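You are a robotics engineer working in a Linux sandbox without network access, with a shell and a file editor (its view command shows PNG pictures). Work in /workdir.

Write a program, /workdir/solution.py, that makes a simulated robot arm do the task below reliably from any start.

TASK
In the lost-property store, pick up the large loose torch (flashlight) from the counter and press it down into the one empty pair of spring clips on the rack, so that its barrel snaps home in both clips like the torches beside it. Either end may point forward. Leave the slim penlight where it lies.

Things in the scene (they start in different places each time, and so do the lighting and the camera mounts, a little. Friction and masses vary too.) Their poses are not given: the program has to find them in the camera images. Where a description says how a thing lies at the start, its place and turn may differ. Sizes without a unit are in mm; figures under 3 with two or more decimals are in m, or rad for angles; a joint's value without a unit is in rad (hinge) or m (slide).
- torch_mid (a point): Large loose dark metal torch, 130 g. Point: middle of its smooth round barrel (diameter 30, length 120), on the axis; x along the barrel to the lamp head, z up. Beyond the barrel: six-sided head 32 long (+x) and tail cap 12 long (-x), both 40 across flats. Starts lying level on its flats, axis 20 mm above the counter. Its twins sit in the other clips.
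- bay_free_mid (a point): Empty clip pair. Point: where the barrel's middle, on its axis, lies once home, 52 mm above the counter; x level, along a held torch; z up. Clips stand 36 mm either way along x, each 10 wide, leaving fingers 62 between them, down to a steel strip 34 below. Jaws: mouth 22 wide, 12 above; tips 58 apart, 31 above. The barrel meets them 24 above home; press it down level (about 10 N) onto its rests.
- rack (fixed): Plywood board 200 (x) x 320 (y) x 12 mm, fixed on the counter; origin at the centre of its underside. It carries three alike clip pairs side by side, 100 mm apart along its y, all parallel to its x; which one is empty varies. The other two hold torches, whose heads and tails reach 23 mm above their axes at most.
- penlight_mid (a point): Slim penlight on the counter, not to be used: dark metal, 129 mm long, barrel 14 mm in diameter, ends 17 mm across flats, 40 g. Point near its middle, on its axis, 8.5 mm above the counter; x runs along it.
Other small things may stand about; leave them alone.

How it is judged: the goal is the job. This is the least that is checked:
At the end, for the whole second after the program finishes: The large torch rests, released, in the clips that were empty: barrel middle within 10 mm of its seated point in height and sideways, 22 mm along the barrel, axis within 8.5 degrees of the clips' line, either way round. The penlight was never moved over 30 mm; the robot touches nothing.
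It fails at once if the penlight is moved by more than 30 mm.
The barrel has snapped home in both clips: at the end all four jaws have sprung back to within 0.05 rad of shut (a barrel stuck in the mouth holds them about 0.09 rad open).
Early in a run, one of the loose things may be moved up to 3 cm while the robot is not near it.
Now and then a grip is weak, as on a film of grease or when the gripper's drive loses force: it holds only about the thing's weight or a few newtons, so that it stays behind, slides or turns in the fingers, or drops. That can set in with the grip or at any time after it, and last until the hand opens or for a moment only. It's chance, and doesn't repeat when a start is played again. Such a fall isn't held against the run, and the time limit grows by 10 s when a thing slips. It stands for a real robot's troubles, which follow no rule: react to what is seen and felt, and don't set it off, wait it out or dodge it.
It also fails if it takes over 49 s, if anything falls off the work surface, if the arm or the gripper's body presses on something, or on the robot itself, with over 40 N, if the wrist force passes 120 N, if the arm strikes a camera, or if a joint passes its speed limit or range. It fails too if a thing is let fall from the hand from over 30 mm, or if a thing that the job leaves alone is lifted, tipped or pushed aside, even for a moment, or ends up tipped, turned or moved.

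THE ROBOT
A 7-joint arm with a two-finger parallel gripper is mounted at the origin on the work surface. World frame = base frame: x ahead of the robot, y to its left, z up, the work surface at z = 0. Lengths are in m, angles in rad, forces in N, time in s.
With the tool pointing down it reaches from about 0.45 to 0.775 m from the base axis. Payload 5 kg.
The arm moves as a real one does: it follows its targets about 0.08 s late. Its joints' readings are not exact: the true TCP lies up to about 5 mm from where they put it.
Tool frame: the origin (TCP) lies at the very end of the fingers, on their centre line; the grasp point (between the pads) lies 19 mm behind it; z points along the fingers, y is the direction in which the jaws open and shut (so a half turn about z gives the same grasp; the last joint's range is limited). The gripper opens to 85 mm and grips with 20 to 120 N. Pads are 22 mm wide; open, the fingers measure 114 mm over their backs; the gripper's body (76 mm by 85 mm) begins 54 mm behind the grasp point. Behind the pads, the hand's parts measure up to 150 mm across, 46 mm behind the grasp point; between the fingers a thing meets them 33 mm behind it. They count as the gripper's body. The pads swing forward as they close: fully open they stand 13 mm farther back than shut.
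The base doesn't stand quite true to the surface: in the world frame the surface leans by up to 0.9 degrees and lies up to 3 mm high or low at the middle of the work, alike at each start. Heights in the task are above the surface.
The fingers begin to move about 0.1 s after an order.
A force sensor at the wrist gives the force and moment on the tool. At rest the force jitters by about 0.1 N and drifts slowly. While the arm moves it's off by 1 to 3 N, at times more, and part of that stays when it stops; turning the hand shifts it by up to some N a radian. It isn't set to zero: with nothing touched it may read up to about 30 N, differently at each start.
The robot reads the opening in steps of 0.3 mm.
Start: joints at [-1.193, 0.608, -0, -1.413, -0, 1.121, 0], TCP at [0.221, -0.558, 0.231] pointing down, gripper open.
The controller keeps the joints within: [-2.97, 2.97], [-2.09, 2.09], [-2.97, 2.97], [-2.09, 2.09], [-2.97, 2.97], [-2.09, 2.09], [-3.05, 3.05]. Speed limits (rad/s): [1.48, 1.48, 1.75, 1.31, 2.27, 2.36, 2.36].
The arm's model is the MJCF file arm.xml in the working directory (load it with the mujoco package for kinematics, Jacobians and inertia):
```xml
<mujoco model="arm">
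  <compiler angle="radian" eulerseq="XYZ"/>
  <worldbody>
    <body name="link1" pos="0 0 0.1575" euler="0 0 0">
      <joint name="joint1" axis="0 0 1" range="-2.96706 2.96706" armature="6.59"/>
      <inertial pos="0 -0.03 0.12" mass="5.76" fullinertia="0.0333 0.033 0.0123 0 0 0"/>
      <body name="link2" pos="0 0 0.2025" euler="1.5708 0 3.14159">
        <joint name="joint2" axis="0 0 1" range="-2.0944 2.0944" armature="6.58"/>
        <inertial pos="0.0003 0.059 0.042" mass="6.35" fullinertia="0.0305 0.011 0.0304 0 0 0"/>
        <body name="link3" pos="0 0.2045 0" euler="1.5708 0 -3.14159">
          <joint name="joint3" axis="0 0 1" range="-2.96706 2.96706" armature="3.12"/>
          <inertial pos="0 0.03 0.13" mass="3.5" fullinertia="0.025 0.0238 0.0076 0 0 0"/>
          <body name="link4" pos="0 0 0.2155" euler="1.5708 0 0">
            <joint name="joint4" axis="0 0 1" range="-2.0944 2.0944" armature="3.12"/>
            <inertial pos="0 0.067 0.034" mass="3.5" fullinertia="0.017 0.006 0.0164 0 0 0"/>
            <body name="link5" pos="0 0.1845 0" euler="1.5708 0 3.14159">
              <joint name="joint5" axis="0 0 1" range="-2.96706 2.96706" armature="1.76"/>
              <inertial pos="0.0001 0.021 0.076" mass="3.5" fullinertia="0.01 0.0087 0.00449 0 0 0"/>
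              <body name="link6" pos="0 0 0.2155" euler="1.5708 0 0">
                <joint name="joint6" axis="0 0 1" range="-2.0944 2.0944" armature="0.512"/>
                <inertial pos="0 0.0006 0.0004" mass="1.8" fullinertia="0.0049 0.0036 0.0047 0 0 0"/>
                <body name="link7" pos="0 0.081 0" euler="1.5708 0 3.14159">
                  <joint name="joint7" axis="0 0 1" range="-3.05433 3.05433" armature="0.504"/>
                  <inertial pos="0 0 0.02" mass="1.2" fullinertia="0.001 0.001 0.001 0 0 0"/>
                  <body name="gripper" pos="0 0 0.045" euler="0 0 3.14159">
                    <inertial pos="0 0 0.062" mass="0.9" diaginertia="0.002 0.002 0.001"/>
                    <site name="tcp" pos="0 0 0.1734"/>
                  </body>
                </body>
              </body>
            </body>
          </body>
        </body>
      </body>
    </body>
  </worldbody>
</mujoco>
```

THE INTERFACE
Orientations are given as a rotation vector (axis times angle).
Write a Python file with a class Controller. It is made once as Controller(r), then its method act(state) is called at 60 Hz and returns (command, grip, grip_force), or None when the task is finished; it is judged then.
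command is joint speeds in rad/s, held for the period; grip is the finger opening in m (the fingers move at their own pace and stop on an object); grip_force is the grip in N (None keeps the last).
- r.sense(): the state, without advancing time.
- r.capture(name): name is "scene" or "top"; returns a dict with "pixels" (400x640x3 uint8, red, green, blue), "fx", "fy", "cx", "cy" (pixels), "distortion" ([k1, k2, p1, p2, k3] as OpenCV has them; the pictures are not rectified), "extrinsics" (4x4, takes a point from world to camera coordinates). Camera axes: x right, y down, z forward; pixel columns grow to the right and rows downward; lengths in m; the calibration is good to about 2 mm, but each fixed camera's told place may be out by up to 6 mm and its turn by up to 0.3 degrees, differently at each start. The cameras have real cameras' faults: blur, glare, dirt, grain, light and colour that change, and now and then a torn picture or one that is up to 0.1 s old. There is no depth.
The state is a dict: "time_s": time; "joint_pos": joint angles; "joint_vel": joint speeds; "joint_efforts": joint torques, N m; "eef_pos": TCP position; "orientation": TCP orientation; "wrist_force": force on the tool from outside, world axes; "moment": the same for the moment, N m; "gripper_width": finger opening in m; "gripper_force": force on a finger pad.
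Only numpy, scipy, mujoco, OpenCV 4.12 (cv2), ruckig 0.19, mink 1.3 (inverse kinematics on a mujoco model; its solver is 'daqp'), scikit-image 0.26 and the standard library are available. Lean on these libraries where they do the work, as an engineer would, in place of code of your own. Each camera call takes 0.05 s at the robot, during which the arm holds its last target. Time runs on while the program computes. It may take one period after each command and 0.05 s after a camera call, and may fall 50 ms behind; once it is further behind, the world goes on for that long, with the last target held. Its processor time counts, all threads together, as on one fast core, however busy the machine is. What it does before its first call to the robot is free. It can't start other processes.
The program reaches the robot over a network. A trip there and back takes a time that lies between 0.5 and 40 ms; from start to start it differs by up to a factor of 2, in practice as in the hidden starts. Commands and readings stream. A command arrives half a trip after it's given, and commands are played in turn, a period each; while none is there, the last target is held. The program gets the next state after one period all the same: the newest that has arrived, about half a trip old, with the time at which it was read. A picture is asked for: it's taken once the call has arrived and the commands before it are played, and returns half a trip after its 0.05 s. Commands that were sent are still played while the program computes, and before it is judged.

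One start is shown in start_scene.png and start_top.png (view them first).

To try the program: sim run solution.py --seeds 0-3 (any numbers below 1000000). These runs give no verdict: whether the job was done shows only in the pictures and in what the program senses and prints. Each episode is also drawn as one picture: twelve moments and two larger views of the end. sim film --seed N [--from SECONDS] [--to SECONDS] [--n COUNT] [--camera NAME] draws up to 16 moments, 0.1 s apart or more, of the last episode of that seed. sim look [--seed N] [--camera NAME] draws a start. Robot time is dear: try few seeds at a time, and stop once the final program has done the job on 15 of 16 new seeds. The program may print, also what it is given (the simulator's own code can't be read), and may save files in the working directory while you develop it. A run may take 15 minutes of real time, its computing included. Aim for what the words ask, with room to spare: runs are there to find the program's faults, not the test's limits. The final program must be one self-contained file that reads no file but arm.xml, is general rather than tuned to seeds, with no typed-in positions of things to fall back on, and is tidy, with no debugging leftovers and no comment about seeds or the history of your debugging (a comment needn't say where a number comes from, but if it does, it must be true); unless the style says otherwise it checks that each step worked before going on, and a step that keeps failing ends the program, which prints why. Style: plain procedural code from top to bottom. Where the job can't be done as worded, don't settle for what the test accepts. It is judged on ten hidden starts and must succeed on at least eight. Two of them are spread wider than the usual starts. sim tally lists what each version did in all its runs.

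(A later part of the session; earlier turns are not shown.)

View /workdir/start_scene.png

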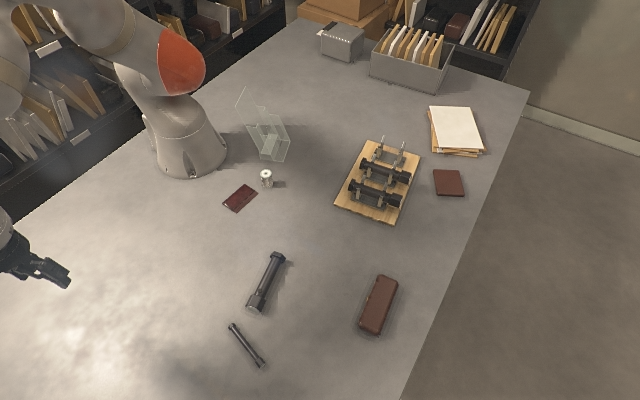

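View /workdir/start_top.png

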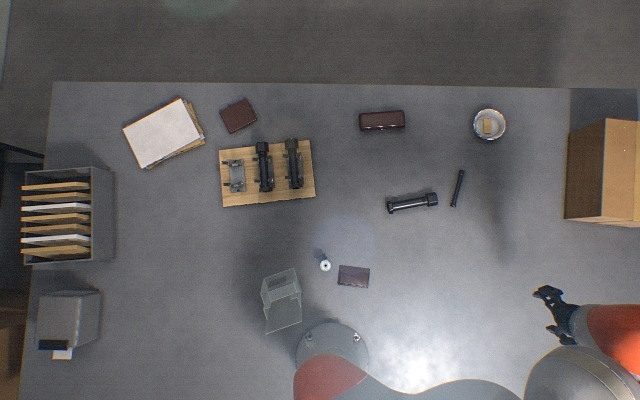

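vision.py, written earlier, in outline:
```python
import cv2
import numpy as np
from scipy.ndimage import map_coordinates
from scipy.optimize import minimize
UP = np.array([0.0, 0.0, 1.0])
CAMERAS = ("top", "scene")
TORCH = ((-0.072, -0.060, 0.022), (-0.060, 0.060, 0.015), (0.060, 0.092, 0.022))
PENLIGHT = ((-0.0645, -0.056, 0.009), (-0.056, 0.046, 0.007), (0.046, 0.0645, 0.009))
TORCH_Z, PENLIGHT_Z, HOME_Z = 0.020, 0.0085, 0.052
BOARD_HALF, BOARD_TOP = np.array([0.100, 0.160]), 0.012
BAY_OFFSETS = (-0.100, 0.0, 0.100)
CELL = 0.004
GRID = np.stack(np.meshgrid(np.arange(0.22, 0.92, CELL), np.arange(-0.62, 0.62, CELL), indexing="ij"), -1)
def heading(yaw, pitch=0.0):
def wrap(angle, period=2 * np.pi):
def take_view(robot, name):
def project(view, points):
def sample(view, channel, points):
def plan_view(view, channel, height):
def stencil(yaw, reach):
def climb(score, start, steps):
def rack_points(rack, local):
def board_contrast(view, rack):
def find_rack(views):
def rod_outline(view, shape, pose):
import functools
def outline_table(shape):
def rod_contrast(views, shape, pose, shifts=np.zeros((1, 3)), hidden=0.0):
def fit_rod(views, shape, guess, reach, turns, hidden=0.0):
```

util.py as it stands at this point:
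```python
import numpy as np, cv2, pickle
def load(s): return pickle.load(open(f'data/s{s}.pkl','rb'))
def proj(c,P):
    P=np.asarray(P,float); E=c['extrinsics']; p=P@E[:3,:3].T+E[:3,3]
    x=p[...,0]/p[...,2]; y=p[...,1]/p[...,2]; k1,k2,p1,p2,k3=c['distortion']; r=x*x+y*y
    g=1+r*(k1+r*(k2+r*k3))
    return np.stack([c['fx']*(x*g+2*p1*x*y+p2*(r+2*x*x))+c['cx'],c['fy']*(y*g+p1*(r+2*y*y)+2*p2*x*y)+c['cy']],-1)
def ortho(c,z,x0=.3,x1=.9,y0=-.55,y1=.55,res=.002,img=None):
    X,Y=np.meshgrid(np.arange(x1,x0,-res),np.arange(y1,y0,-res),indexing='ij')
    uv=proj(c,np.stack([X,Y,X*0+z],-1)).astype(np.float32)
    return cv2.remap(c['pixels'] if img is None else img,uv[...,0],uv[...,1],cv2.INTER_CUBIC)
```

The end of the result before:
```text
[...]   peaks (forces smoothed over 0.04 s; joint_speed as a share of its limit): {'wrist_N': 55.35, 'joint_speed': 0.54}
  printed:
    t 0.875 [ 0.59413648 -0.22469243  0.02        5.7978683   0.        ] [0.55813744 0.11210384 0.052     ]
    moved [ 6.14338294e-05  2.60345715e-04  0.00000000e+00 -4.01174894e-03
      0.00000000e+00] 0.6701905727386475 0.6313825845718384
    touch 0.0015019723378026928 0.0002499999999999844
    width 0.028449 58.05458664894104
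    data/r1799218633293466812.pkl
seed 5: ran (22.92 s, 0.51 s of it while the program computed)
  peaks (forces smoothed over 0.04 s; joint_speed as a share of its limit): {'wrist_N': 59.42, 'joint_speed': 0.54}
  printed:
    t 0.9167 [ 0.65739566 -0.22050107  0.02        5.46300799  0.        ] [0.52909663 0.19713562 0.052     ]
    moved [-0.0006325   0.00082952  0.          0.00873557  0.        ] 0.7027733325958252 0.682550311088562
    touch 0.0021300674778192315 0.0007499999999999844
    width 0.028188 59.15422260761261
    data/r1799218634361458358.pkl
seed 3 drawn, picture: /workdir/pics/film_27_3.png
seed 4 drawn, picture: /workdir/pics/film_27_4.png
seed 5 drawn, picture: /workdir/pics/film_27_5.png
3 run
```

```bash
cd /workdir; mv data/r*4265444201.pkl data/r3.pkl; mv data/r*3293466812.pkl data/r4.pkl; mv data/r*4361458358.pkl data/r5.pkl; python -c "import matplotlib" ; python - <<'E'
import pickle,numpy as np
np.set_printoptions(precision=2,suppress=True,linewidth=200)
for s in (3,4,5):
    o=pickle.load(open(f'data/r{s}.pkl','rb')); L=o['log']
    print('seed',s)
    last=None
    for i,(tag,p,st) in enumerate(L):
        w=np.r_[st['wrist_force'],st['moment']*100]
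        if tag!=last and tag in('touch','press'): w0=w
        if s==3 and tag in ('touch','close','lift','turn','carry') and i%8==0 or tag in('press','open') and i%(6 if s==3 else 10)==0 and p[2]<.07:
            print(tag,'%.2f'%st['time_s'],'z %.1f'%(p[2]*1e3),(st['eef_pos']-p[:3])*1e3,w-w0,'%.1f %.1f'%(st['gripper_width']*1e3,st['gripper_force']))
        last=tag
E
```

View /workdir/pics/film_27_3.png

```text
seed 3
touch 4.93 z 14.5 [0.  0.  0.5] [-0.01  0.04  0.09  1.77  0.61 -0.27] 56.1 0.0
touch 5.07 z 12.5 [ 0.03 -0.01  1.26] [ 0.61 -0.35  0.08  0.58 -0.93  0.58] 56.1 0.0
touch 5.20 z 10.5 [ 0.01 -0.    1.26] [ 0.13 -0.2  -0.21  0.62 -0.8  -0.48] 56.1 0.0
touch 5.33 z 8.5 [0.   0.   1.25] [ 0.31 -0.13  0.05  0.63 -0.48  0.51] 56.1 0.0
touch 5.47 z 6.5 [ 0.   -0.    1.25] [ 0.21 -0.16 -0.02  0.51 -0.75 -0.03] 56.1 0.0
touch 5.60 z 4.5 [ 0.   -0.    1.25] [ 0.32 -0.25 -0.05  0.19 -0.4  -0.51] 56.1 0.0
touch 5.73 z 2.5 [ 0.   -0.    1.25] [ 0.24 -0.25  0.36  0.96 -0.24  1.07] 56.1 0.0
touch 5.87 z 1.2 [ 0.21 -0.04  1.06] [-8.1   3.94 28.16 90.93 97.02 12.41] 56.1 14.2
touch 6.00 z 1.2 [ 0.27 -0.06  1.04] [-10.43   4.79  30.41 109.55 137.07  15.55] 56.1 15.3
touch 6.13 z 1.3 [ 0.28 -0.05  1.04] [-10.3    4.84  30.24 109.94 136.36  15.86] 56.1 15.2
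touch 6.27 z 4.3 [ 0.13 -0.02 -1.73] [-5.36  2.14 10.36 49.1  89.08  6.86] 56.1 5.3
touch 6.40 z 10.0 [-0.04  0.02 -3.22] [ 0.32  0.1  -0.32  0.81 -0.53  0.52] 56.1 0.0
close 6.53 z 10.5 [ 0.1  -0.05 -0.12] [ 0.   -0.14  0.44  0.98  1.28  0.77] 56.1 0.0
close 6.67 z 10.5 [ 0.02 -0.01  0.02] [ 0.23 -0.1   0.14  0.52 -0.3  -1.33] 56.1 0.0
close 6.80 z 10.5 [0. 0. 0.] [ 0.11 -0.21  0.1   0.36 -0.25 -1.02] 56.1 0.0
close 6.93 z 10.5 [ 0. -0.  0.] [ 0.21 -0.05 -0.04 -0.04  0.83 -0.21] 51.4 0.0
close 7.07 z 10.5 [ 0.04 -0.    0.02] [-0.23 -0.05 -0.02  1.91  2.2   1.02] 31.6 0.0
close 7.20 z 10.5 [ 0.17 -0.08  0.26] [-0.28 -0.11  5.56  4.19  7.07  0.67] 28.2 59.2
close 7.33 z 10.5 [ 0.17 -0.08  0.26] [-0.3  -0.17  5.5   4.65  7.51  0.75] 28.2 59.2
close 7.47 z 10.5 [ 0.17 -0.08  0.26] [-0.26 -0.12  5.47  4.67  7.31  1.  ] 28.2 59.2
close 7.60 z 10.5 [ 0.17 -0.08  0.26] [-0.27 -0.2   5.55  4.34  7.55  0.6 ] 28.2 59.2
lift 7.73 z 10.7 [ 0.17 -0.08  0.13] [-0.2  -0.24  5.51  4.15  5.86 -0.17] 28.2 59.2
lift 7.87 z 16.7 [-0.12  0.06 -4.82] [ 0.09 -0.56 -2.91 -2.95 -0.52  1.94] 28.2 59.1
lift 8.00 z 34.9 [ -0.26   0.13 -12.47] [-0.19 -0.39 -3.13 -2.81 -1.29  0.24] 28.2 59.2
lift 8.13 z 56.6 [ -0.09   0.04 -13.31] [-0.1  -0.97 -1.5  -3.32 -0.59  1.11] 28.2 59.2
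lift 8.27 z 68.5 [ 0.13 -0.07 -6.32] [-0.09 -0.04  0.48 -3.1  -1.4   0.36] 28.2 59.2
lift 8.40 z 70.0 [ 0.14 -0.08 -0.47] [ 0.16 -0.73 -0.71 -2.49 -0.55  1.1 ] 28.2 59.2
lift 8.53 z 70.0 [-0.01  0.   -0.03] [ 0.11 -0.32 -1.81 -3.81 -1.24 -0.41] 28.2 59.2
lift 8.67 z 70.0 [-0.04  0.01 -0.06] [ 0.1  -0.29 -1.81 -1.18 -1.42  0.34] 28.2 59.2
turn 8.80 z 70.0 [-0.04  0.02 -0.07] [ 0.1  -0.2  -1.81 -1.9  -0.93  0.42] 28.2 59.2
turn 8.93 z 70.6 [-0.05  0.02 -0.57] [ 0.25 -0.3  -1.99 -2.47 -1.04  1.19] 28.2 59.2
turn 9.07 z 73.2 [-0.08  0.04 -1.94] [ 0.48  0.11 -2.02 -2.13 -1.52  0.49] 28.2 59.1
turn 9.20 z 78.1 [-0.08  0.03 -3.25] [ 0.18 -0.24 -1.73 -2.09 -1.35 -0.26] 28.2 59.1
turn 9.33 z 83.7 [-0.06  0.03 -3.61] [-0.24 -0.9  -1.76 -2.08 -2.98 -0.75] 28.2 59.1
turn 9.47 z 89.4 [-0.04  0.02 -3.6 ] [ 0.07 -0.63 -1.16 -1.35 -2.55 -0.07] 28.2 59.1
turn 9.60 z 95.0 [-0.04  0.02 -3.6 ] [ 0.05 -0.38 -1.14 -2.57 -2.52  0.38] 28.2 59.1
turn 9.73 z 100.7 [-0.04  0.01 -3.6 ] [ 0.12 -0.59 -1.46 -1.18 -2.94 -0.42] 28.2 59.1
turn 9.87 z 106.3 [-0.03  0.01 -3.6 ] [ 0.11 -0.03 -1.44 -1.51 -4.62 -1.65] 28.2 59.1
turn 10.00 z 112.0 [-0.03  0.02 -3.6 ] [ 0.02 -0.26 -2.19 -0.61 -3.3  -1.23] 28.2 59.1
turn 10.13 z 117.6 [-0.03  0.02 -3.57] [-0.39 -0.08 -1.54 -0.65 -4.92 -2.57] 28.2 59.1
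turn 10.27 z 122.2 [-0.02  0.01 -2.76] [ 0.42 -0.7  -1.22 -0.1  -3.76 -3.25] 28.2 59.1
turn 10.40 z 124.6 [-0.    0.   -1.36] [-0.17  0.2  -1.65 -0.15 -3.52 -2.95] 28.2 59.1
turn 10.53 z 125.0 [-0.    0.   -0.21] [-0.05 -0.07 -1.31  1.09 -4.62 -2.86] 28.2 59.1
turn 10.67 z 125.0 [-0.03  0.02 -0.06] [-0.05 -0.21 -1.72  0.3  -3.68 -2.2 ] 28.2 59.1
carry 11.17 z 125.0 [-0.06 -0.28 -0.07] [-0.01 -0.14 -1.72  0.9  -3.3  -4.39] 28.2 59.1
carry 11.30 z 125.0 [ -1.06 -11.24  -0.13] [ -0.46  -3.54  -2.16 -19.03  -2.22  -3.53] 28.2 59.2
carry 11.43 z 125.0 [ -1.05 -30.31  -0.15] [ -0.06  -3.91  -1.23 -23.14  -4.31  -4.23] 28.2 59.2
carry 11.57 z 125.0 [  2.98 -44.67  -0.13] [  0.22  -1.8   -1.23 -13.21 -10.04  -3.66] 28.2 59.2
carry 11.70 z 125.0 [  8.51 -44.37  -0.06] [  0.78   0.45  -1.25   3.59 -10.09  -5.04] 28.2 59.2
carry 11.83 z 125.0 [ 13.34 -41.38  -0.02] [ 1.13  0.64 -2.44  4.7  -9.67 -5.03] 28.2 59.2
carry 11.97 z 125.0 [ 17.6  -37.99  -0.02] [  0.9    1.09  -2.45   4.92 -10.12  -4.44] 28.2 59.2
carry 12.10 z 125.0 [ 18.75 -30.44  -0.02] [-0.35  1.44 -1.1  12.79 -3.47 -5.12] 28.2 59.2
carry 12.23 z 125.0 [ 12.   -16.06  -0.  ] [-1.63  2.29 -1.15 20.61  5.66 -4.77] 28.2 59.2
carry 12.37 z 125.0 [ 3.15 -3.79 -0.  ] [-2.01  2.15 -1.75 16.03  8.14 -4.66] 28.2 59.2
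carry 12.50 z 125.0 [0.04 0.04 0.  ] [-0.35  0.1  -1.71  2.58 -2.09 -4.76] 28.2 59.2
carry 13.00 z 125.0 [-0.03 -0.01 -0.04] [-0.09 -0.07 -1.84  2.09 -3.44 -4.18] 28.2 59.2
carry 13.13 z 121.5 [0.02 0.   2.91] [-0.16 -0.25 -0.59  1.4  -2.03 -3.76] 28.2 59.2
carry 13.27 z 106.6 [ 0.15  0.03 10.08] [-0.6  -0.5  -0.55  0.63 -1.82 -4.39] 28.2 59.2
carry 13.40 z 88.6 [ 0.06  0.01 10.87] [-0.57 -0.44 -1.32  0.54 -3.6  -3.9 ] 28.2 59.2
carry 13.53 z 80.4 [-0.14 -0.03  4.09] [-0.37 -0.35 -3.69  1.75 -4.6  -4.73] 28.2 59.2
carry 13.67 z 80.0 [-0.17 -0.04  0.07] [ 0.04 -0.09 -1.84  1.64 -3.6  -2.7 ] 28.2 59.2
carry 13.80 z 80.0 [-0.05 -0.02 -0.05] [-0.16 -0.19 -1.36  0.98 -3.16 -3.98] 28.2 59.2
press 14.67 z 68.8 [-0.03 -0.01  1.21] [-0.07  0.1  -0.24  1.55 -0.05 -0.12] 28.2 59.2
press 14.77 z 67.3 [-0.03 -0.01  1.21] [-0.39  0.23  0.19  6.02  0.93  2.79] 28.2 59.2
press 14.87 z 65.8 [0.03 0.09 1.27] [-0.51  2.58  6.31 54.45  0.47  1.15] 28.2 59.9
press 14.97 z 64.3 [0.2  0.3  1.42] [-0.4   4.28  6.89 81.4   0.76  1.79] 28.2 59.9
press 15.07 z 62.8 [0.2  0.38 1.43] [-0.36  4.64  6.42 98.5   0.99  0.21] 28.2 59.9
press 15.17 z 61.3 [0.19 0.44 1.43] [  0.01   5.91   6.35 114.49   1.38   1.6 ] 28.2 59.8
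press 15.27 z 59.8 [0.18 0.49 1.42] [ -0.27   6.34   5.57 125.27   1.32   2.72] 28.2 59.8
press 15.37 z 58.3 [0.16 0.53 1.41] [  0.04   7.     5.17 138.97   1.73   2.32] 28.2 59.8
press 15.47 z 56.8 [0.15 0.56 1.39] [ -0.07   7.37   4.14 148.61   2.69   0.79] 28.2 59.7
press 15.57 z 55.3 [0.13 0.59 1.38] [ -0.12   7.56   3.71 155.14   4.49   3.44] 28.2 59.7
press 15.67 z 53.8 [0.12 0.61 1.36] [  0.28   8.3    3.4  161.54   4.52   1.89] 28.2 59.6
press 15.77 z 52.3 [0.1  0.63 1.35] [  0.15   8.36   2.34 166.26   4.41   2.44] 28.2 59.5
press 15.87 z 50.8 [0.08 0.64 1.33] [ -0.15   8.4    1.66 169.84   3.74   3.74] 28.2 59.5
press 15.97 z 49.2 [0.06 0.64 1.31] [ -0.05   8.27   1.16 169.93   4.65   4.27] 28.2 59.4
press 16.07 z 47.8 [0.04 0.64 1.29] [ -0.47   8.39  -0.11 170.23   4.68   3.24] 28.2 59.4
press 16.17 z 46.2 [0.02 0.63 1.27] [ -0.25   8.37  -0.28 168.6    5.42   3.06] 28.2 59.3
press 16.27 z 44.8 [-0.01  0.61  1.25] [ -0.18   8.34  -0.74 164.85   5.43   2.31] 28.2 59.2
press 16.37 z 43.2 [-0.03  0.58  1.23] [ -0.29   7.66  -1.59 155.44   5.05   3.96] 28.2 59.3
press 16.47 z 41.7 [-0.05  0.54  1.21] [ -0.33   7.25  -2.23 146.62   5.7    1.75] 28.2 59.3
press 16.57 z 40.2 [-0.07  0.49  1.19] [ -0.07   6.66  -2.78 133.74   4.71   3.55] 28.2 59.3
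press 16.67 z 38.7 [-0.09  0.43  1.18] [ -0.4    5.66  -2.95 116.32   5.39   0.42] 28.2 59.4
press 16.77 z 37.5 [0.01 0.43 1.3 ] [ -8.31   3.96  39.07  75.53 168.44   1.04] 28.2 63.7
press 16.87 z 37.5 [0.35 0.54 1.11] [-11.75   3.51  54.88  62.42 240.43   0.86] 28.2 65.4
press 16.97 z 37.5 [0.44 0.57 1.12] [-11.35   3.63  53.85  65.65 231.14   1.72] 28.2 65.4
press 17.07 z 37.5 [0.44 0.57 1.12] [-11.36   3.68  53.66  65.48 231.66   0.93] 28.2 65.4
open 17.17 z 37.5 [0.44 0.57 1.12] [-11.32   3.66  53.63  66.6  231.72   0.79] 28.2 65.4
open 17.27 z 37.5 [0.45 0.57 1.11] [-5.04  4.74 37.   98.98 93.5   0.4 ] 28.7 39.4
open 17.37 z 37.5 [0.09 0.15 0.15] [-0.29 -0.14  1.32 -0.16  5.63 -1.05] 42.8 0.0
open 17.47 z 37.5 [0.01 0.   0.01] [-0.24  0.2   1.42  1.2   3.82 -0.04] 51.9 0.0
open 17.57 z 37.5 [0. 0. 0.] [-0.18  0.21  1.46 -0.22  5.49 -0.95] 51.9 0.0
open 17.67 z 37.5 [ 0. -0.  0.] [-0.15  0.15  1.44  0.24  3.76 -0.18] 51.9 0.0
seed 4
press 13.63 z 68.0 [0.07 0.23 1.31] [  0.57   3.31   2.5   62.18  -1.15 -10.32] 28.4 58.5
press 13.80 z 65.5 [0.09 0.27 1.33] [ 0.77  3.16  2.91 65.62 -1.35 -9.98] 28.4 58.6
press 13.97 z 63.0 [0.23 0.35 1.47] [ 0.87  4.17  6.89 80.87 -7.81  0.33] 28.4 59.3
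press 14.13 z 60.5 [0.26 0.4  1.5 ] [ 1.01  4.7   7.74 89.73 -5.79  3.69] 28.4 59.4
press 14.30 z 58.0 [0.27 0.43 1.51] [ 0.79  4.86  7.75 96.23 -2.64  5.88] 28.4 59.5
press 14.47 z 55.5 [0.28 0.37 1.53] [ 0.8   3.71  9.12 80.5   1.67  2.44] 28.4 59.6
press 14.63 z 53.0 [0.27 0.37 1.53] [ 0.82  4.06  9.23 78.75  6.74  3.09] 28.4 59.6
press 14.80 z 50.5 [0.24 0.36 1.51] [ 0.9   3.62  7.55 75.64  4.99  3.24] 28.4 59.4
press 14.97 z 48.0 [0.08 0.39 1.32] [  0.79   4.95  -0.99  98.84 -16.68  -0.56] 28.4 58.5
press 15.13 z 45.5 [-0.05  0.44  1.16] [  1.     5.58  -4.15 113.31 -24.22  -2.48] 28.2 58.7
press 15.30 z 43.0 [0.01 0.46 1.2 ] [  1.     6.19   1.67 125.47  -6.72  -0.01] 28.2 59.3
press 15.47 z 40.5 [0.43 0.41 1.65] [  0.81   4.71  22.38 100.96  36.62  -3.04] 28.2 60.0
press 15.63 z 40.2 [0.58 0.47 1.38] [-10.07   2.17  56.    42.73 260.82  10.04] 28.4 63.3
press 15.80 z 40.2 [0.58 0.47 1.38] [-10.03   2.21  55.47  43.19 261.08   9.74] 28.4 63.3
open 15.97 z 40.2 [0.58 0.47 1.38] [-10.1    2.17  55.45  42.62 262.37   9.02] 28.4 63.3
open 16.13 z 40.2 [0.03 0.01 0.06] [-0.05 -0.12  1.13 -1.61 -6.13 -0.28] 47.8 0.0
open 16.30 z 40.2 [ 0.   -0.    0.01] [-0.09 -0.09  1.18 -2.19 -4.82  0.86] 51.9 0.0
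open 16.47 z 40.2 [ 0. -0.  0.] [-0.12 -0.11  1.25 -2.73 -5.85  1.49] 51.9 0.0
seed 5
press 14.33 z 67.5 [-0.04 -0.01  1.34] [-0.06  0.1  -0.02 -0.26  0.39  2.77] 28.2 59.0
press 14.50 z 65.0 [-0.04 -0.01  1.34] [-0.35  0.2   0.92  6.67  1.72  3.89] 28.2 59.1
press 14.67 z 62.5 [0.19 0.34 1.57] [ 0.13  4.07  5.79 75.81 -5.17  1.19] 28.2 59.6
press 14.83 z 60.0 [0.21 0.45 1.58] [  0.18   5.09   5.71 103.15  -6.67   2.09] 28.2 59.6
press 15.00 z 57.5 [0.21 0.52 1.57] [  0.43   6.15   4.68 118.69  -7.63   2.13] 28.2 59.5
press 15.17 z 55.0 [0.19 0.57 1.56] [  0.32   6.81   3.77 133.13  -9.57   2.06] 28.2 59.4
press 15.33 z 52.5 [0.17 0.46 1.53] [  0.41   5.36   3.28 103.53  -7.65   2.4 ] 28.2 59.5
press 15.50 z 50.0 [0.13 0.46 1.5 ] [  0.11   5.21   2.32 105.49  -7.9    2.05] 28.2 59.3
press 15.67 z 47.5 [0.09 0.45 1.46] [  0.46   5.18   0.99 107.2   -8.55   1.95] 28.2 59.2
press 15.83 z 45.0 [0.05 0.44 1.42] [  0.49   5.52  -0.22 112.2   -8.22   2.33] 28.2 59.1
press 16.00 z 42.5 [0.04 0.52 1.4 ] [  0.38   6.23  -1.09 126.52  -9.12   2.9 ] 28.2 59.1
press 16.17 z 40.0 [0.   0.44 1.37] [  0.41   5.16  -2.1  106.39  -7.24   2.63] 28.2 59.2
press 16.33 z 37.5 [-0.03  0.34  1.37] [-3.58  3.21 16.73 61.47 72.94  1.56] 28.2 61.1
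press 16.50 z 37.0 [0.32 0.55 1.37] [-13.83   0.41  59.37  -5.98 291.48  -5.91] 28.2 65.5
press 16.67 z 37.0 [0.34 0.56 1.37] [-13.99   0.41  58.73  -6.1  293.06  -5.76] 28.2 65.5
open 16.83 z 37.0 [0.34 0.56 1.37] [-13.96   0.43  58.71  -7.31 292.77  -6.14] 28.2 65.5
open 17.00 z 37.0 [0.07 0.08 0.14] [-0.1   0.03  1.09 -1.17  0.99  1.65] 44.1 0.0
open 17.17 z 37.0 [ 0.01 -0.    0.  ] [-0.15 -0.02  1.12 -1.73 -1.01  2.23] 51.9 0.0
open 17.33 z 37.0 [0. 0. 0.] [-0.13  0.03  1.1  -0.12  0.47  2.68] 51.9 0.0
Traceback (most recent call last):
  File "<string>", line 1, in <module>
    import matplotlib
ModuleNotFoundError: No module named 'matplotlib'
```

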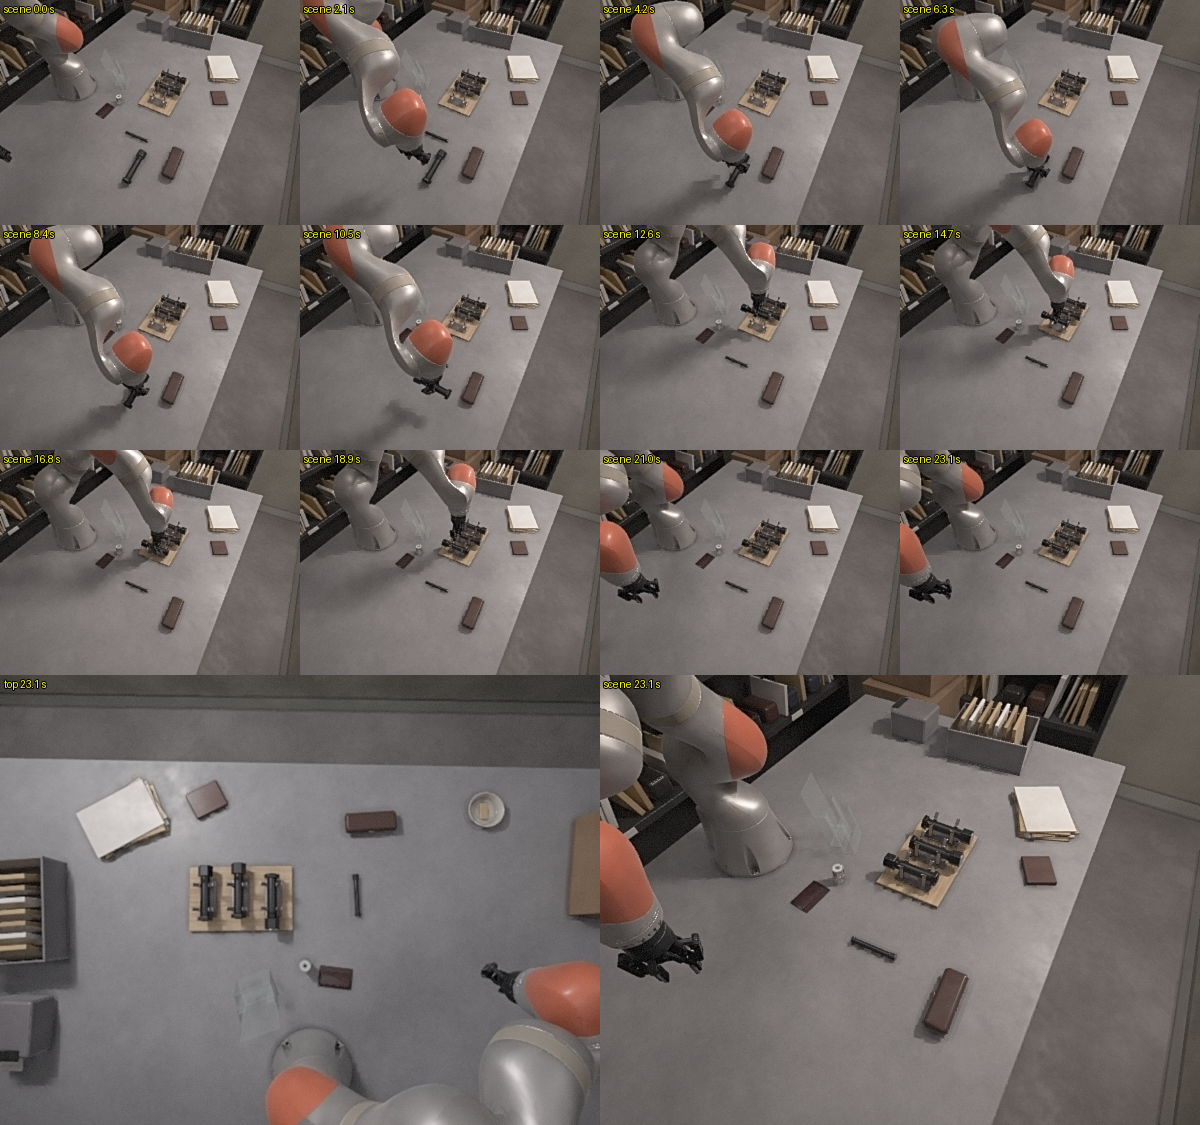

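```bash
cd /workdir; python - <<'E'
import pickle
from vision import *
rows=[]
for s in (3,4,5):
    o=pickle.load(open(f'data/r{s}.pkl','rb')); row=[]
    for n,ci in (('hover',1),('hover',0),('held',1),('held',0),('above',1),('up',1),('end',1)):
        V,p=o[n]; v=V[ci]
        c=o['torch'][:3] if n=='hover' else o['home'] if n in('end','up') else p[:3]
        u,w=project(v,c); u=int(u);w=int(w); im=np.pad(v['pixels'],((100,100),(100,100),(0,0)))
        row.append(cv2.resize(im[w+35:w+165,u+35:u+165],None,fx=2,fy=2,interpolation=cv2.INTER_CUBIC))
    rows.append(np.hstack(row))
    V,p=o['held']
    for f in (0,np.pi):
        q,sc=fit_rod(V[1:],TORCH,np.r_[p[:3]+[0,0,.012],p[3]+f,0],.03,(0,),hidden=.02); print(s,((q[:3]-p[:3])*1e3).round(1),sc)
    V,p=o['end']
    for f in (0,np.pi):
        q,sc=fit_rod(V,TORCH,np.r_[o['home'],o['rack'][2]+f,0],.02,(0,)); q,sc=climb(lambda p:rod_contrast(V,TORCH,p)[0],q,(.002,.002,.003,.02,.04)); print(' end',((q[:3]-o['home'])*1e3).round(1),q[4].round(3),sc)
cv2.imwrite('pics/z.png',np.vstack(rows)[...,::-1])
E
```

View /workdir/pics/z.png

```text
3 [-25.6  -3.9  12. ] 0.54680335521698
3 [-7.6 -2.9 12. ] 0.6985734701156616
 end [-21.3  -0.7   0.9] 0.023 0.6345101594924927
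 end [-2.3  2.2 -1.7] -0.006 0.7157122492790222
4 [14. -4. 12.] 0.5612892508506775
4 [32. -6. 12.] 0.5528877377510071
 end [23.1 -0.7 -2.1] -0.049 0.6997498273849487
 end [36.9 -4.1 -1. ] 0.004 0.627435564994812
5 [-3.8  0.8 12. ] 0.6152636408805847
5 [14.2 -1.2 12. ] 0.5178663730621338
 end [-1.3 -0.4  3.7] 0.02 0.6236015558242798
 end [18.2 -2.4  2.8] 0.002 0.5505712032318115
```

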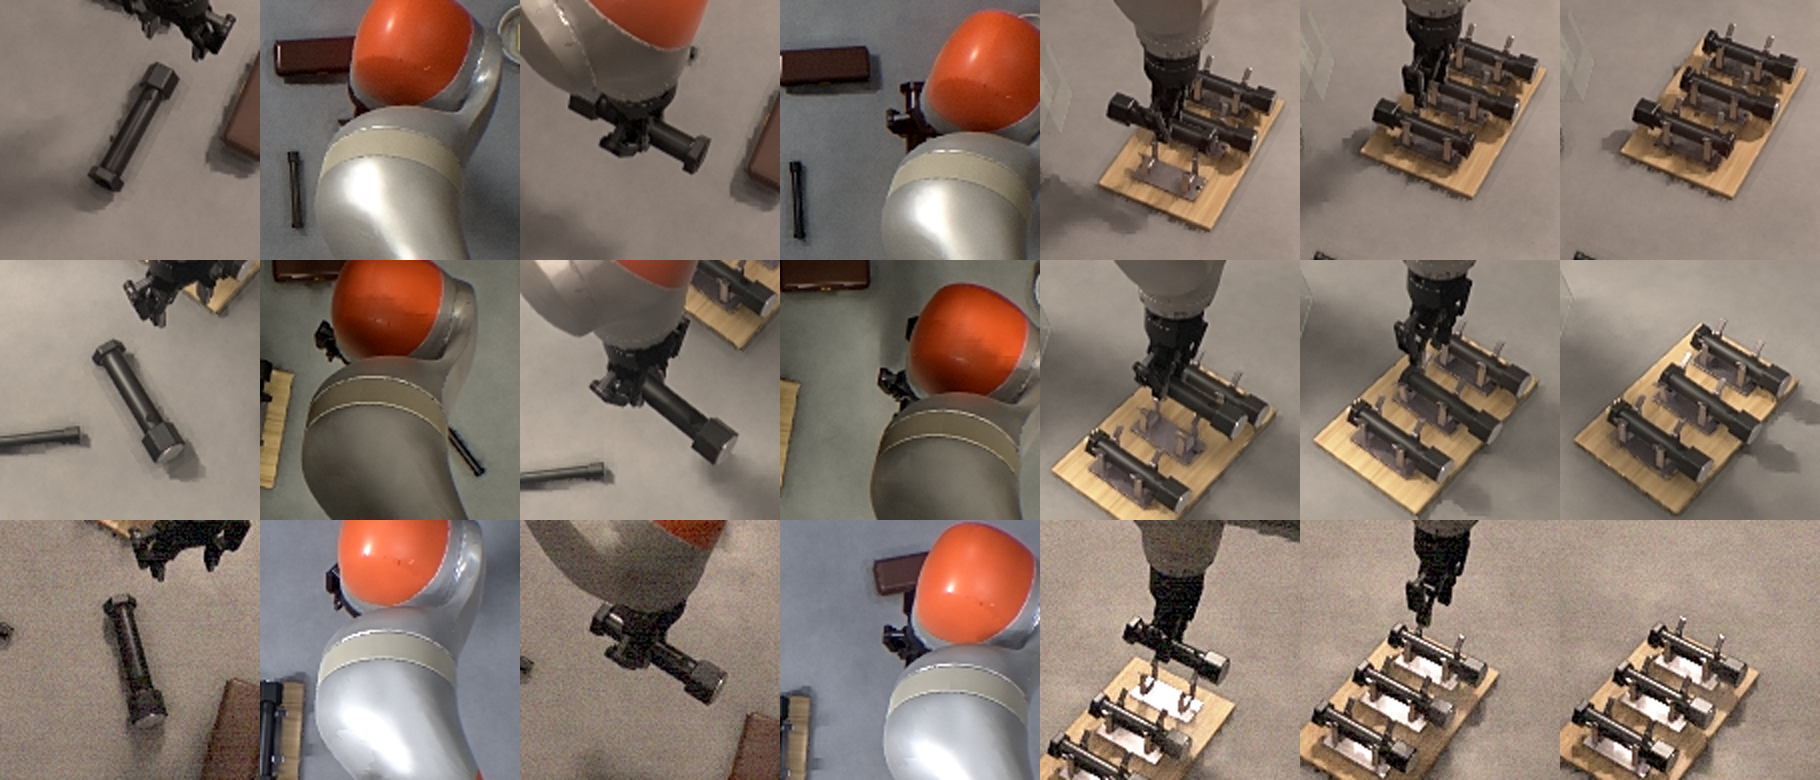

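```bash
cd /workdir; sim film --seed 4 --from 1.5 --to 7.5 --n 16 --camera scene; python - <<'E'
import pickle,numpy as np
np.set_printoptions(precision=2,suppress=True,linewidth=200)
o=pickle.load(open(f'data/r4.pkl','rb')); L=o['log']
for i,(tag,p,st) in enumerate(L):
    w=np.r_[st['wrist_force'],st['moment']*100]
    if i==0:w0=w
    if i%10==0 and st['time_s']<10: print(tag,'%.2f'%st['time_s'],st['eef_pos']*1e3,w-w0,'%.1f %.1f'%(st['gripper_width']*1e3,st['gripper_force']))
E
```

```text
picture: /workdir/pics/part_0_4.png
 0.00 [ 221.32 -557.68  231.32] [0. 0. 0. 0. 0. 0.] 85.3 0.0
hover 1.04 [ 222.9  -557.21  231.03] [-1.87 -0.49  0.37 -3.97  9.96 -0.64] 78.8 0.0
hover 1.21 [ 247.45 -548.84  226.54] [-2.95 -1.42  0.33 -6.87 15.59 -1.47] 56.6 0.0
hover 1.38 [ 306.72 -523.34  215.44] [ 0.65 -0.81 -0.67 -5.75  3.84 -3.19] 56.1 0.0
hover 1.54 [ 376.84 -482.51  201.59] [ 0.83 -1.67 -0.92 -3.28 -2.63 -3.89] 56.1 0.0
hover 1.71 [ 441.73 -432.1   187.69] [ 0.28 -0.94 -0.21 -2.   -3.6  -6.55] 56.1 0.0
hover 1.88 [ 499.83 -372.95  173.8 ] [ 1.72 -0.42 -0.62 -1.34 -3.19 -8.29] 56.1 0.0
hover 2.04 [ 549.95 -305.96  159.91] [  0.95  -0.84   0.63  -1.    -5.12 -10.71] 56.1 0.0
hover 2.21 [ 590.92 -232.48  146.06] [  0.78   0.61   0.77   4.98  -8.02 -11.26] 56.1 0.0
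hover 2.38 [ 616.76 -168.99  134.88] [  2.47   2.49  -1.06  19.08  -7.92 -13.3 ] 56.1 0.0
hover 2.54 [ 625.4  -142.1   130.29] [  0.75   2.04  -0.34  14.94  -5.48 -13.7 ] 56.1 0.0
hover 2.71 [ 625.98 -140.44  129.99] [  0.41  -0.01   0.18   3.7   -0.78 -13.07] 56.1 0.0
hover 3.24 [ 625.91 -140.8   129.86] [  0.68   0.93   0.41   9.08  -1.1  -13.08] 56.1 0.0
hover 3.41 [ 621.74 -154.47  121.78] [  2.03   2.29   1.71  18.13  -6.78 -12.82] 56.1 0.0
hover 3.58 [ 607.58 -193.45   98.84] [  0.97  -0.78   0.11  -2.57  -0.48 -12.89] 56.1 0.0
hover 3.74 [ 595.49 -221.24   82.05] [ -0.51  -2.32  -1.33  -9.4    4.82 -13.69] 56.1 0.0
hover 3.91 [ 594.14 -224.51   79.83] [  0.39   0.08   0.24   3.79  -1.82 -12.48] 56.1 0.0
hover 4.08 [ 594.38 -224.52   71.95] [  0.24   0.11   0.64   2.29  -0.95 -12.63] 56.1 0.0
hover 4.24 [ 594.25 -224.45   52.12] [  0.54  -0.7   -0.67   3.13  -3.19 -12.79] 56.1 0.0
hover 4.41 [ 594.21 -224.44   31.31] [  0.31  -0.4    0.05   4.31  -0.49 -13.59] 56.1 0.0
hover 4.58 [ 594.01 -224.36   16.61] [  0.43   0.4   -1.26   3.87  -1.45 -12.7 ] 56.1 0.0
hover 4.74 [ 594.16 -224.41   14.97] [  0.58  -0.02   0.06   3.77  -1.5  -14.16] 56.1 0.0
hover 4.91 [ 594.2  -224.43   15.  ] [  0.54  -0.16  -0.01   1.94  -1.04 -14.01] 56.1 0.0
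touch 5.08 [ 594.23 -224.44   13.76] [  0.38   0.25   0.01   3.59  -1.76 -13.99] 56.1 0.0
touch 5.24 [ 594.2  -224.43   11.25] [  0.68  -0.07  -0.17   3.98  -1.92 -13.65] 56.1 0.0
touch 5.41 [ 594.2  -224.43    8.75] [  0.47   0.07   0.     3.56  -1.3  -14.12] 56.1 0.0
touch 5.58 [ 594.2  -224.44    6.25] [  0.6   -0.04  -0.02   3.25  -2.49 -14.16] 56.1 0.0
touch 5.74 [ 594.2  -224.43    3.75] [  0.71  -0.22   0.22   2.96  -1.39 -12.06] 56.1 0.0
touch 5.91 [ 594.24 -224.42    1.33] [-4.89  2.03 21.91 89.3  84.16 -7.41] 56.1 11.0
touch 6.08 [ 594.3  -224.43    1.21] [-11.26   4.05  36.74 144.2  215.36 -10.45] 56.1 18.3
touch 6.24 [ 594.3  -224.43    1.22] [-11.24   4.05  36.33 144.56 215.6   -7.77] 56.1 18.2
touch 6.41 [ 594.16 -224.41    2.9 ] [  0.74  -0.2   -0.89   2.03  -2.1  -13.84] 56.1 0.0
close 6.58 [ 594.29 -224.47    9.03] [  0.46   0.09   0.61   4.12  -1.57 -13.83] 56.1 0.0
close 6.74 [ 594.21 -224.44    9.52] [  0.5   -0.19   0.1    2.98  -1.96 -13.41] 56.1 0.0
close 6.91 [ 594.2  -224.43    9.51] [  0.52  -0.21   0.02   2.44  -1.36 -13.47] 56.1 0.0
close 7.08 [ 594.2  -224.43    9.51] [  0.59  -0.32   0.01   2.39  -1.45 -12.58] 41.5 0.0
close 7.24 [ 594.44 -224.48    9.8 ] [ 0.25  0.38  8.27 18.25  6.05 -7.94] 28.4 58.1
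close 7.41 [ 594.44 -224.48    9.8 ] [ 0.26  0.37  8.08 16.92  6.13 -9.09] 28.4 58.1
close 7.58 [ 594.44 -224.48    9.8 ] [ 0.28  0.42  8.17 17.73  6.84 -7.59] 28.4 58.1
close 7.74 [ 594.44 -224.48    9.8 ] [ 0.28  0.34  8.06 16.86  6.61 -7.92] 28.4 58.1
lift 7.91 [ 594.25 -224.43   10.14] [  0.65   0.12  -1.89   4.26  -1.23 -12.76] 28.4 58.5
lift 8.07 [ 593.92 -224.32   21.51] [  0.34  -0.57  -3.25   7.32   4.77 -13.52] 28.4 58.5
lift 8.24 [ 594.15 -224.41   47.96] [  0.63  -0.22  -0.5    6.98   3.59 -13.76] 28.4 58.5
lift 8.41 [ 594.36 -224.5    67.07] [ -0.11  -0.1    0.09   6.4    2.88 -13.49] 28.4 58.5
lift 8.57 [ 594.21 -224.44   69.98] [  0.42  -0.15  -1.52   6.58   3.39 -13.43] 28.4 58.5
lift 8.74 [ 594.14 -224.41   69.95] [  0.52  -0.27  -1.56   4.52   3.25 -13.25] 28.4 58.5
turn 8.91 [ 594.14 -224.41   69.94] [  0.51  -0.22  -1.39   4.93   2.01 -12.87] 28.4 58.5
turn 9.07 [ 594.03 -224.37   71.67] [  0.41  -0.32  -2.27   6.54   4.22 -14.01] 28.4 58.5
turn 9.24 [ 593.99 -224.35   86.42] [  1.07  -0.9   -2.35   4.37   4.07 -15.21] 28.4 58.5
turn 9.41 [ 594.21 -224.44  110.43] [  0.79   0.31  -0.32   5.39   4.37 -16.28] 28.4 58.5
turn 9.57 [ 594.31 -224.48  123.74] [  0.74  -0.43   0.21   5.82   3.19 -16.86] 28.4 58.5
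turn 9.74 [ 594.17 -224.43  124.97] [  0.78  -0.31  -1.36   4.88   3.61 -17.98] 28.4 58.5
```

View /workdir/pics/part_0_4.png

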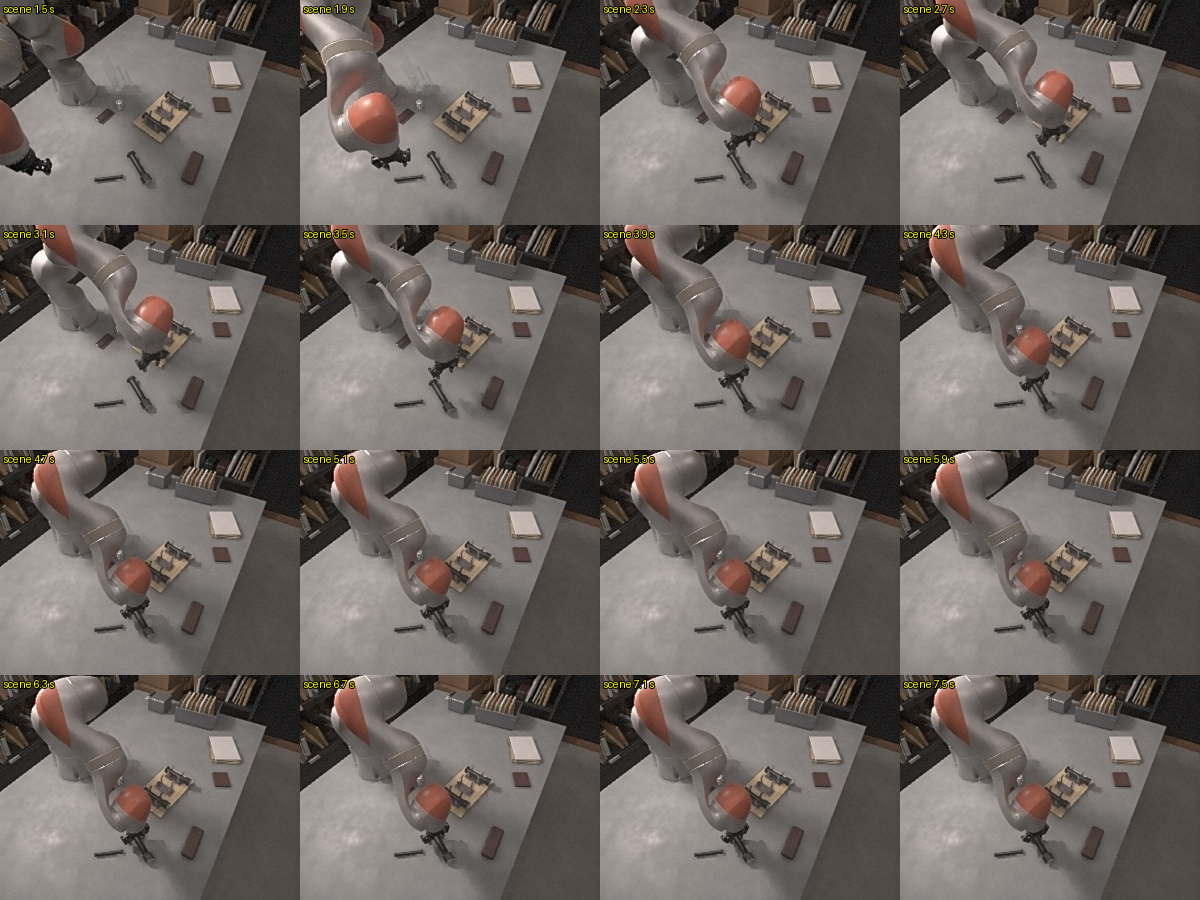

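```bash
cd /workdir; sim film --seed 4 --from 2.6 --to 4.1 --n 16 --camera scene; python - <<'E'
import cv2,glob,os,numpy as np,pickle
from util import ortho
f=max(glob.glob('pics/part*'),key=os.path.getmtime); im=cv2.imread(f); print(f,im.shape)
T=[im[(i//4)*225:(i//4+1)*225,(i%4)*300:(i%4+1)*300][130:210,100:180] for i in range(16)]
T=[cv2.resize(t,None,fx=2.5,fy=2.5,interpolation=cv2.INTER_CUBIC) for t in T]
for t in T: cv2.line(t,(0,145),(200,145),(0,255,0),1)
a=np.vstack([np.hstack(T[:8]),np.hstack(T[8:])])
o=pickle.load(open('data/r4.pkl','rb'))
b=np.hstack([ortho(v,.052,.4,.7995,-.1,.2995,.001) for v in o['end'][0]+o['V0']])[...,::-1]
cv2.imwrite('pics/z.png',np.vstack([a,b]))
E
```

View /workdir/pics/z.png

```text
picture: /workdir/pics/part_1_4.png
pics/part_1_4.png (900, 1200, 3)
```

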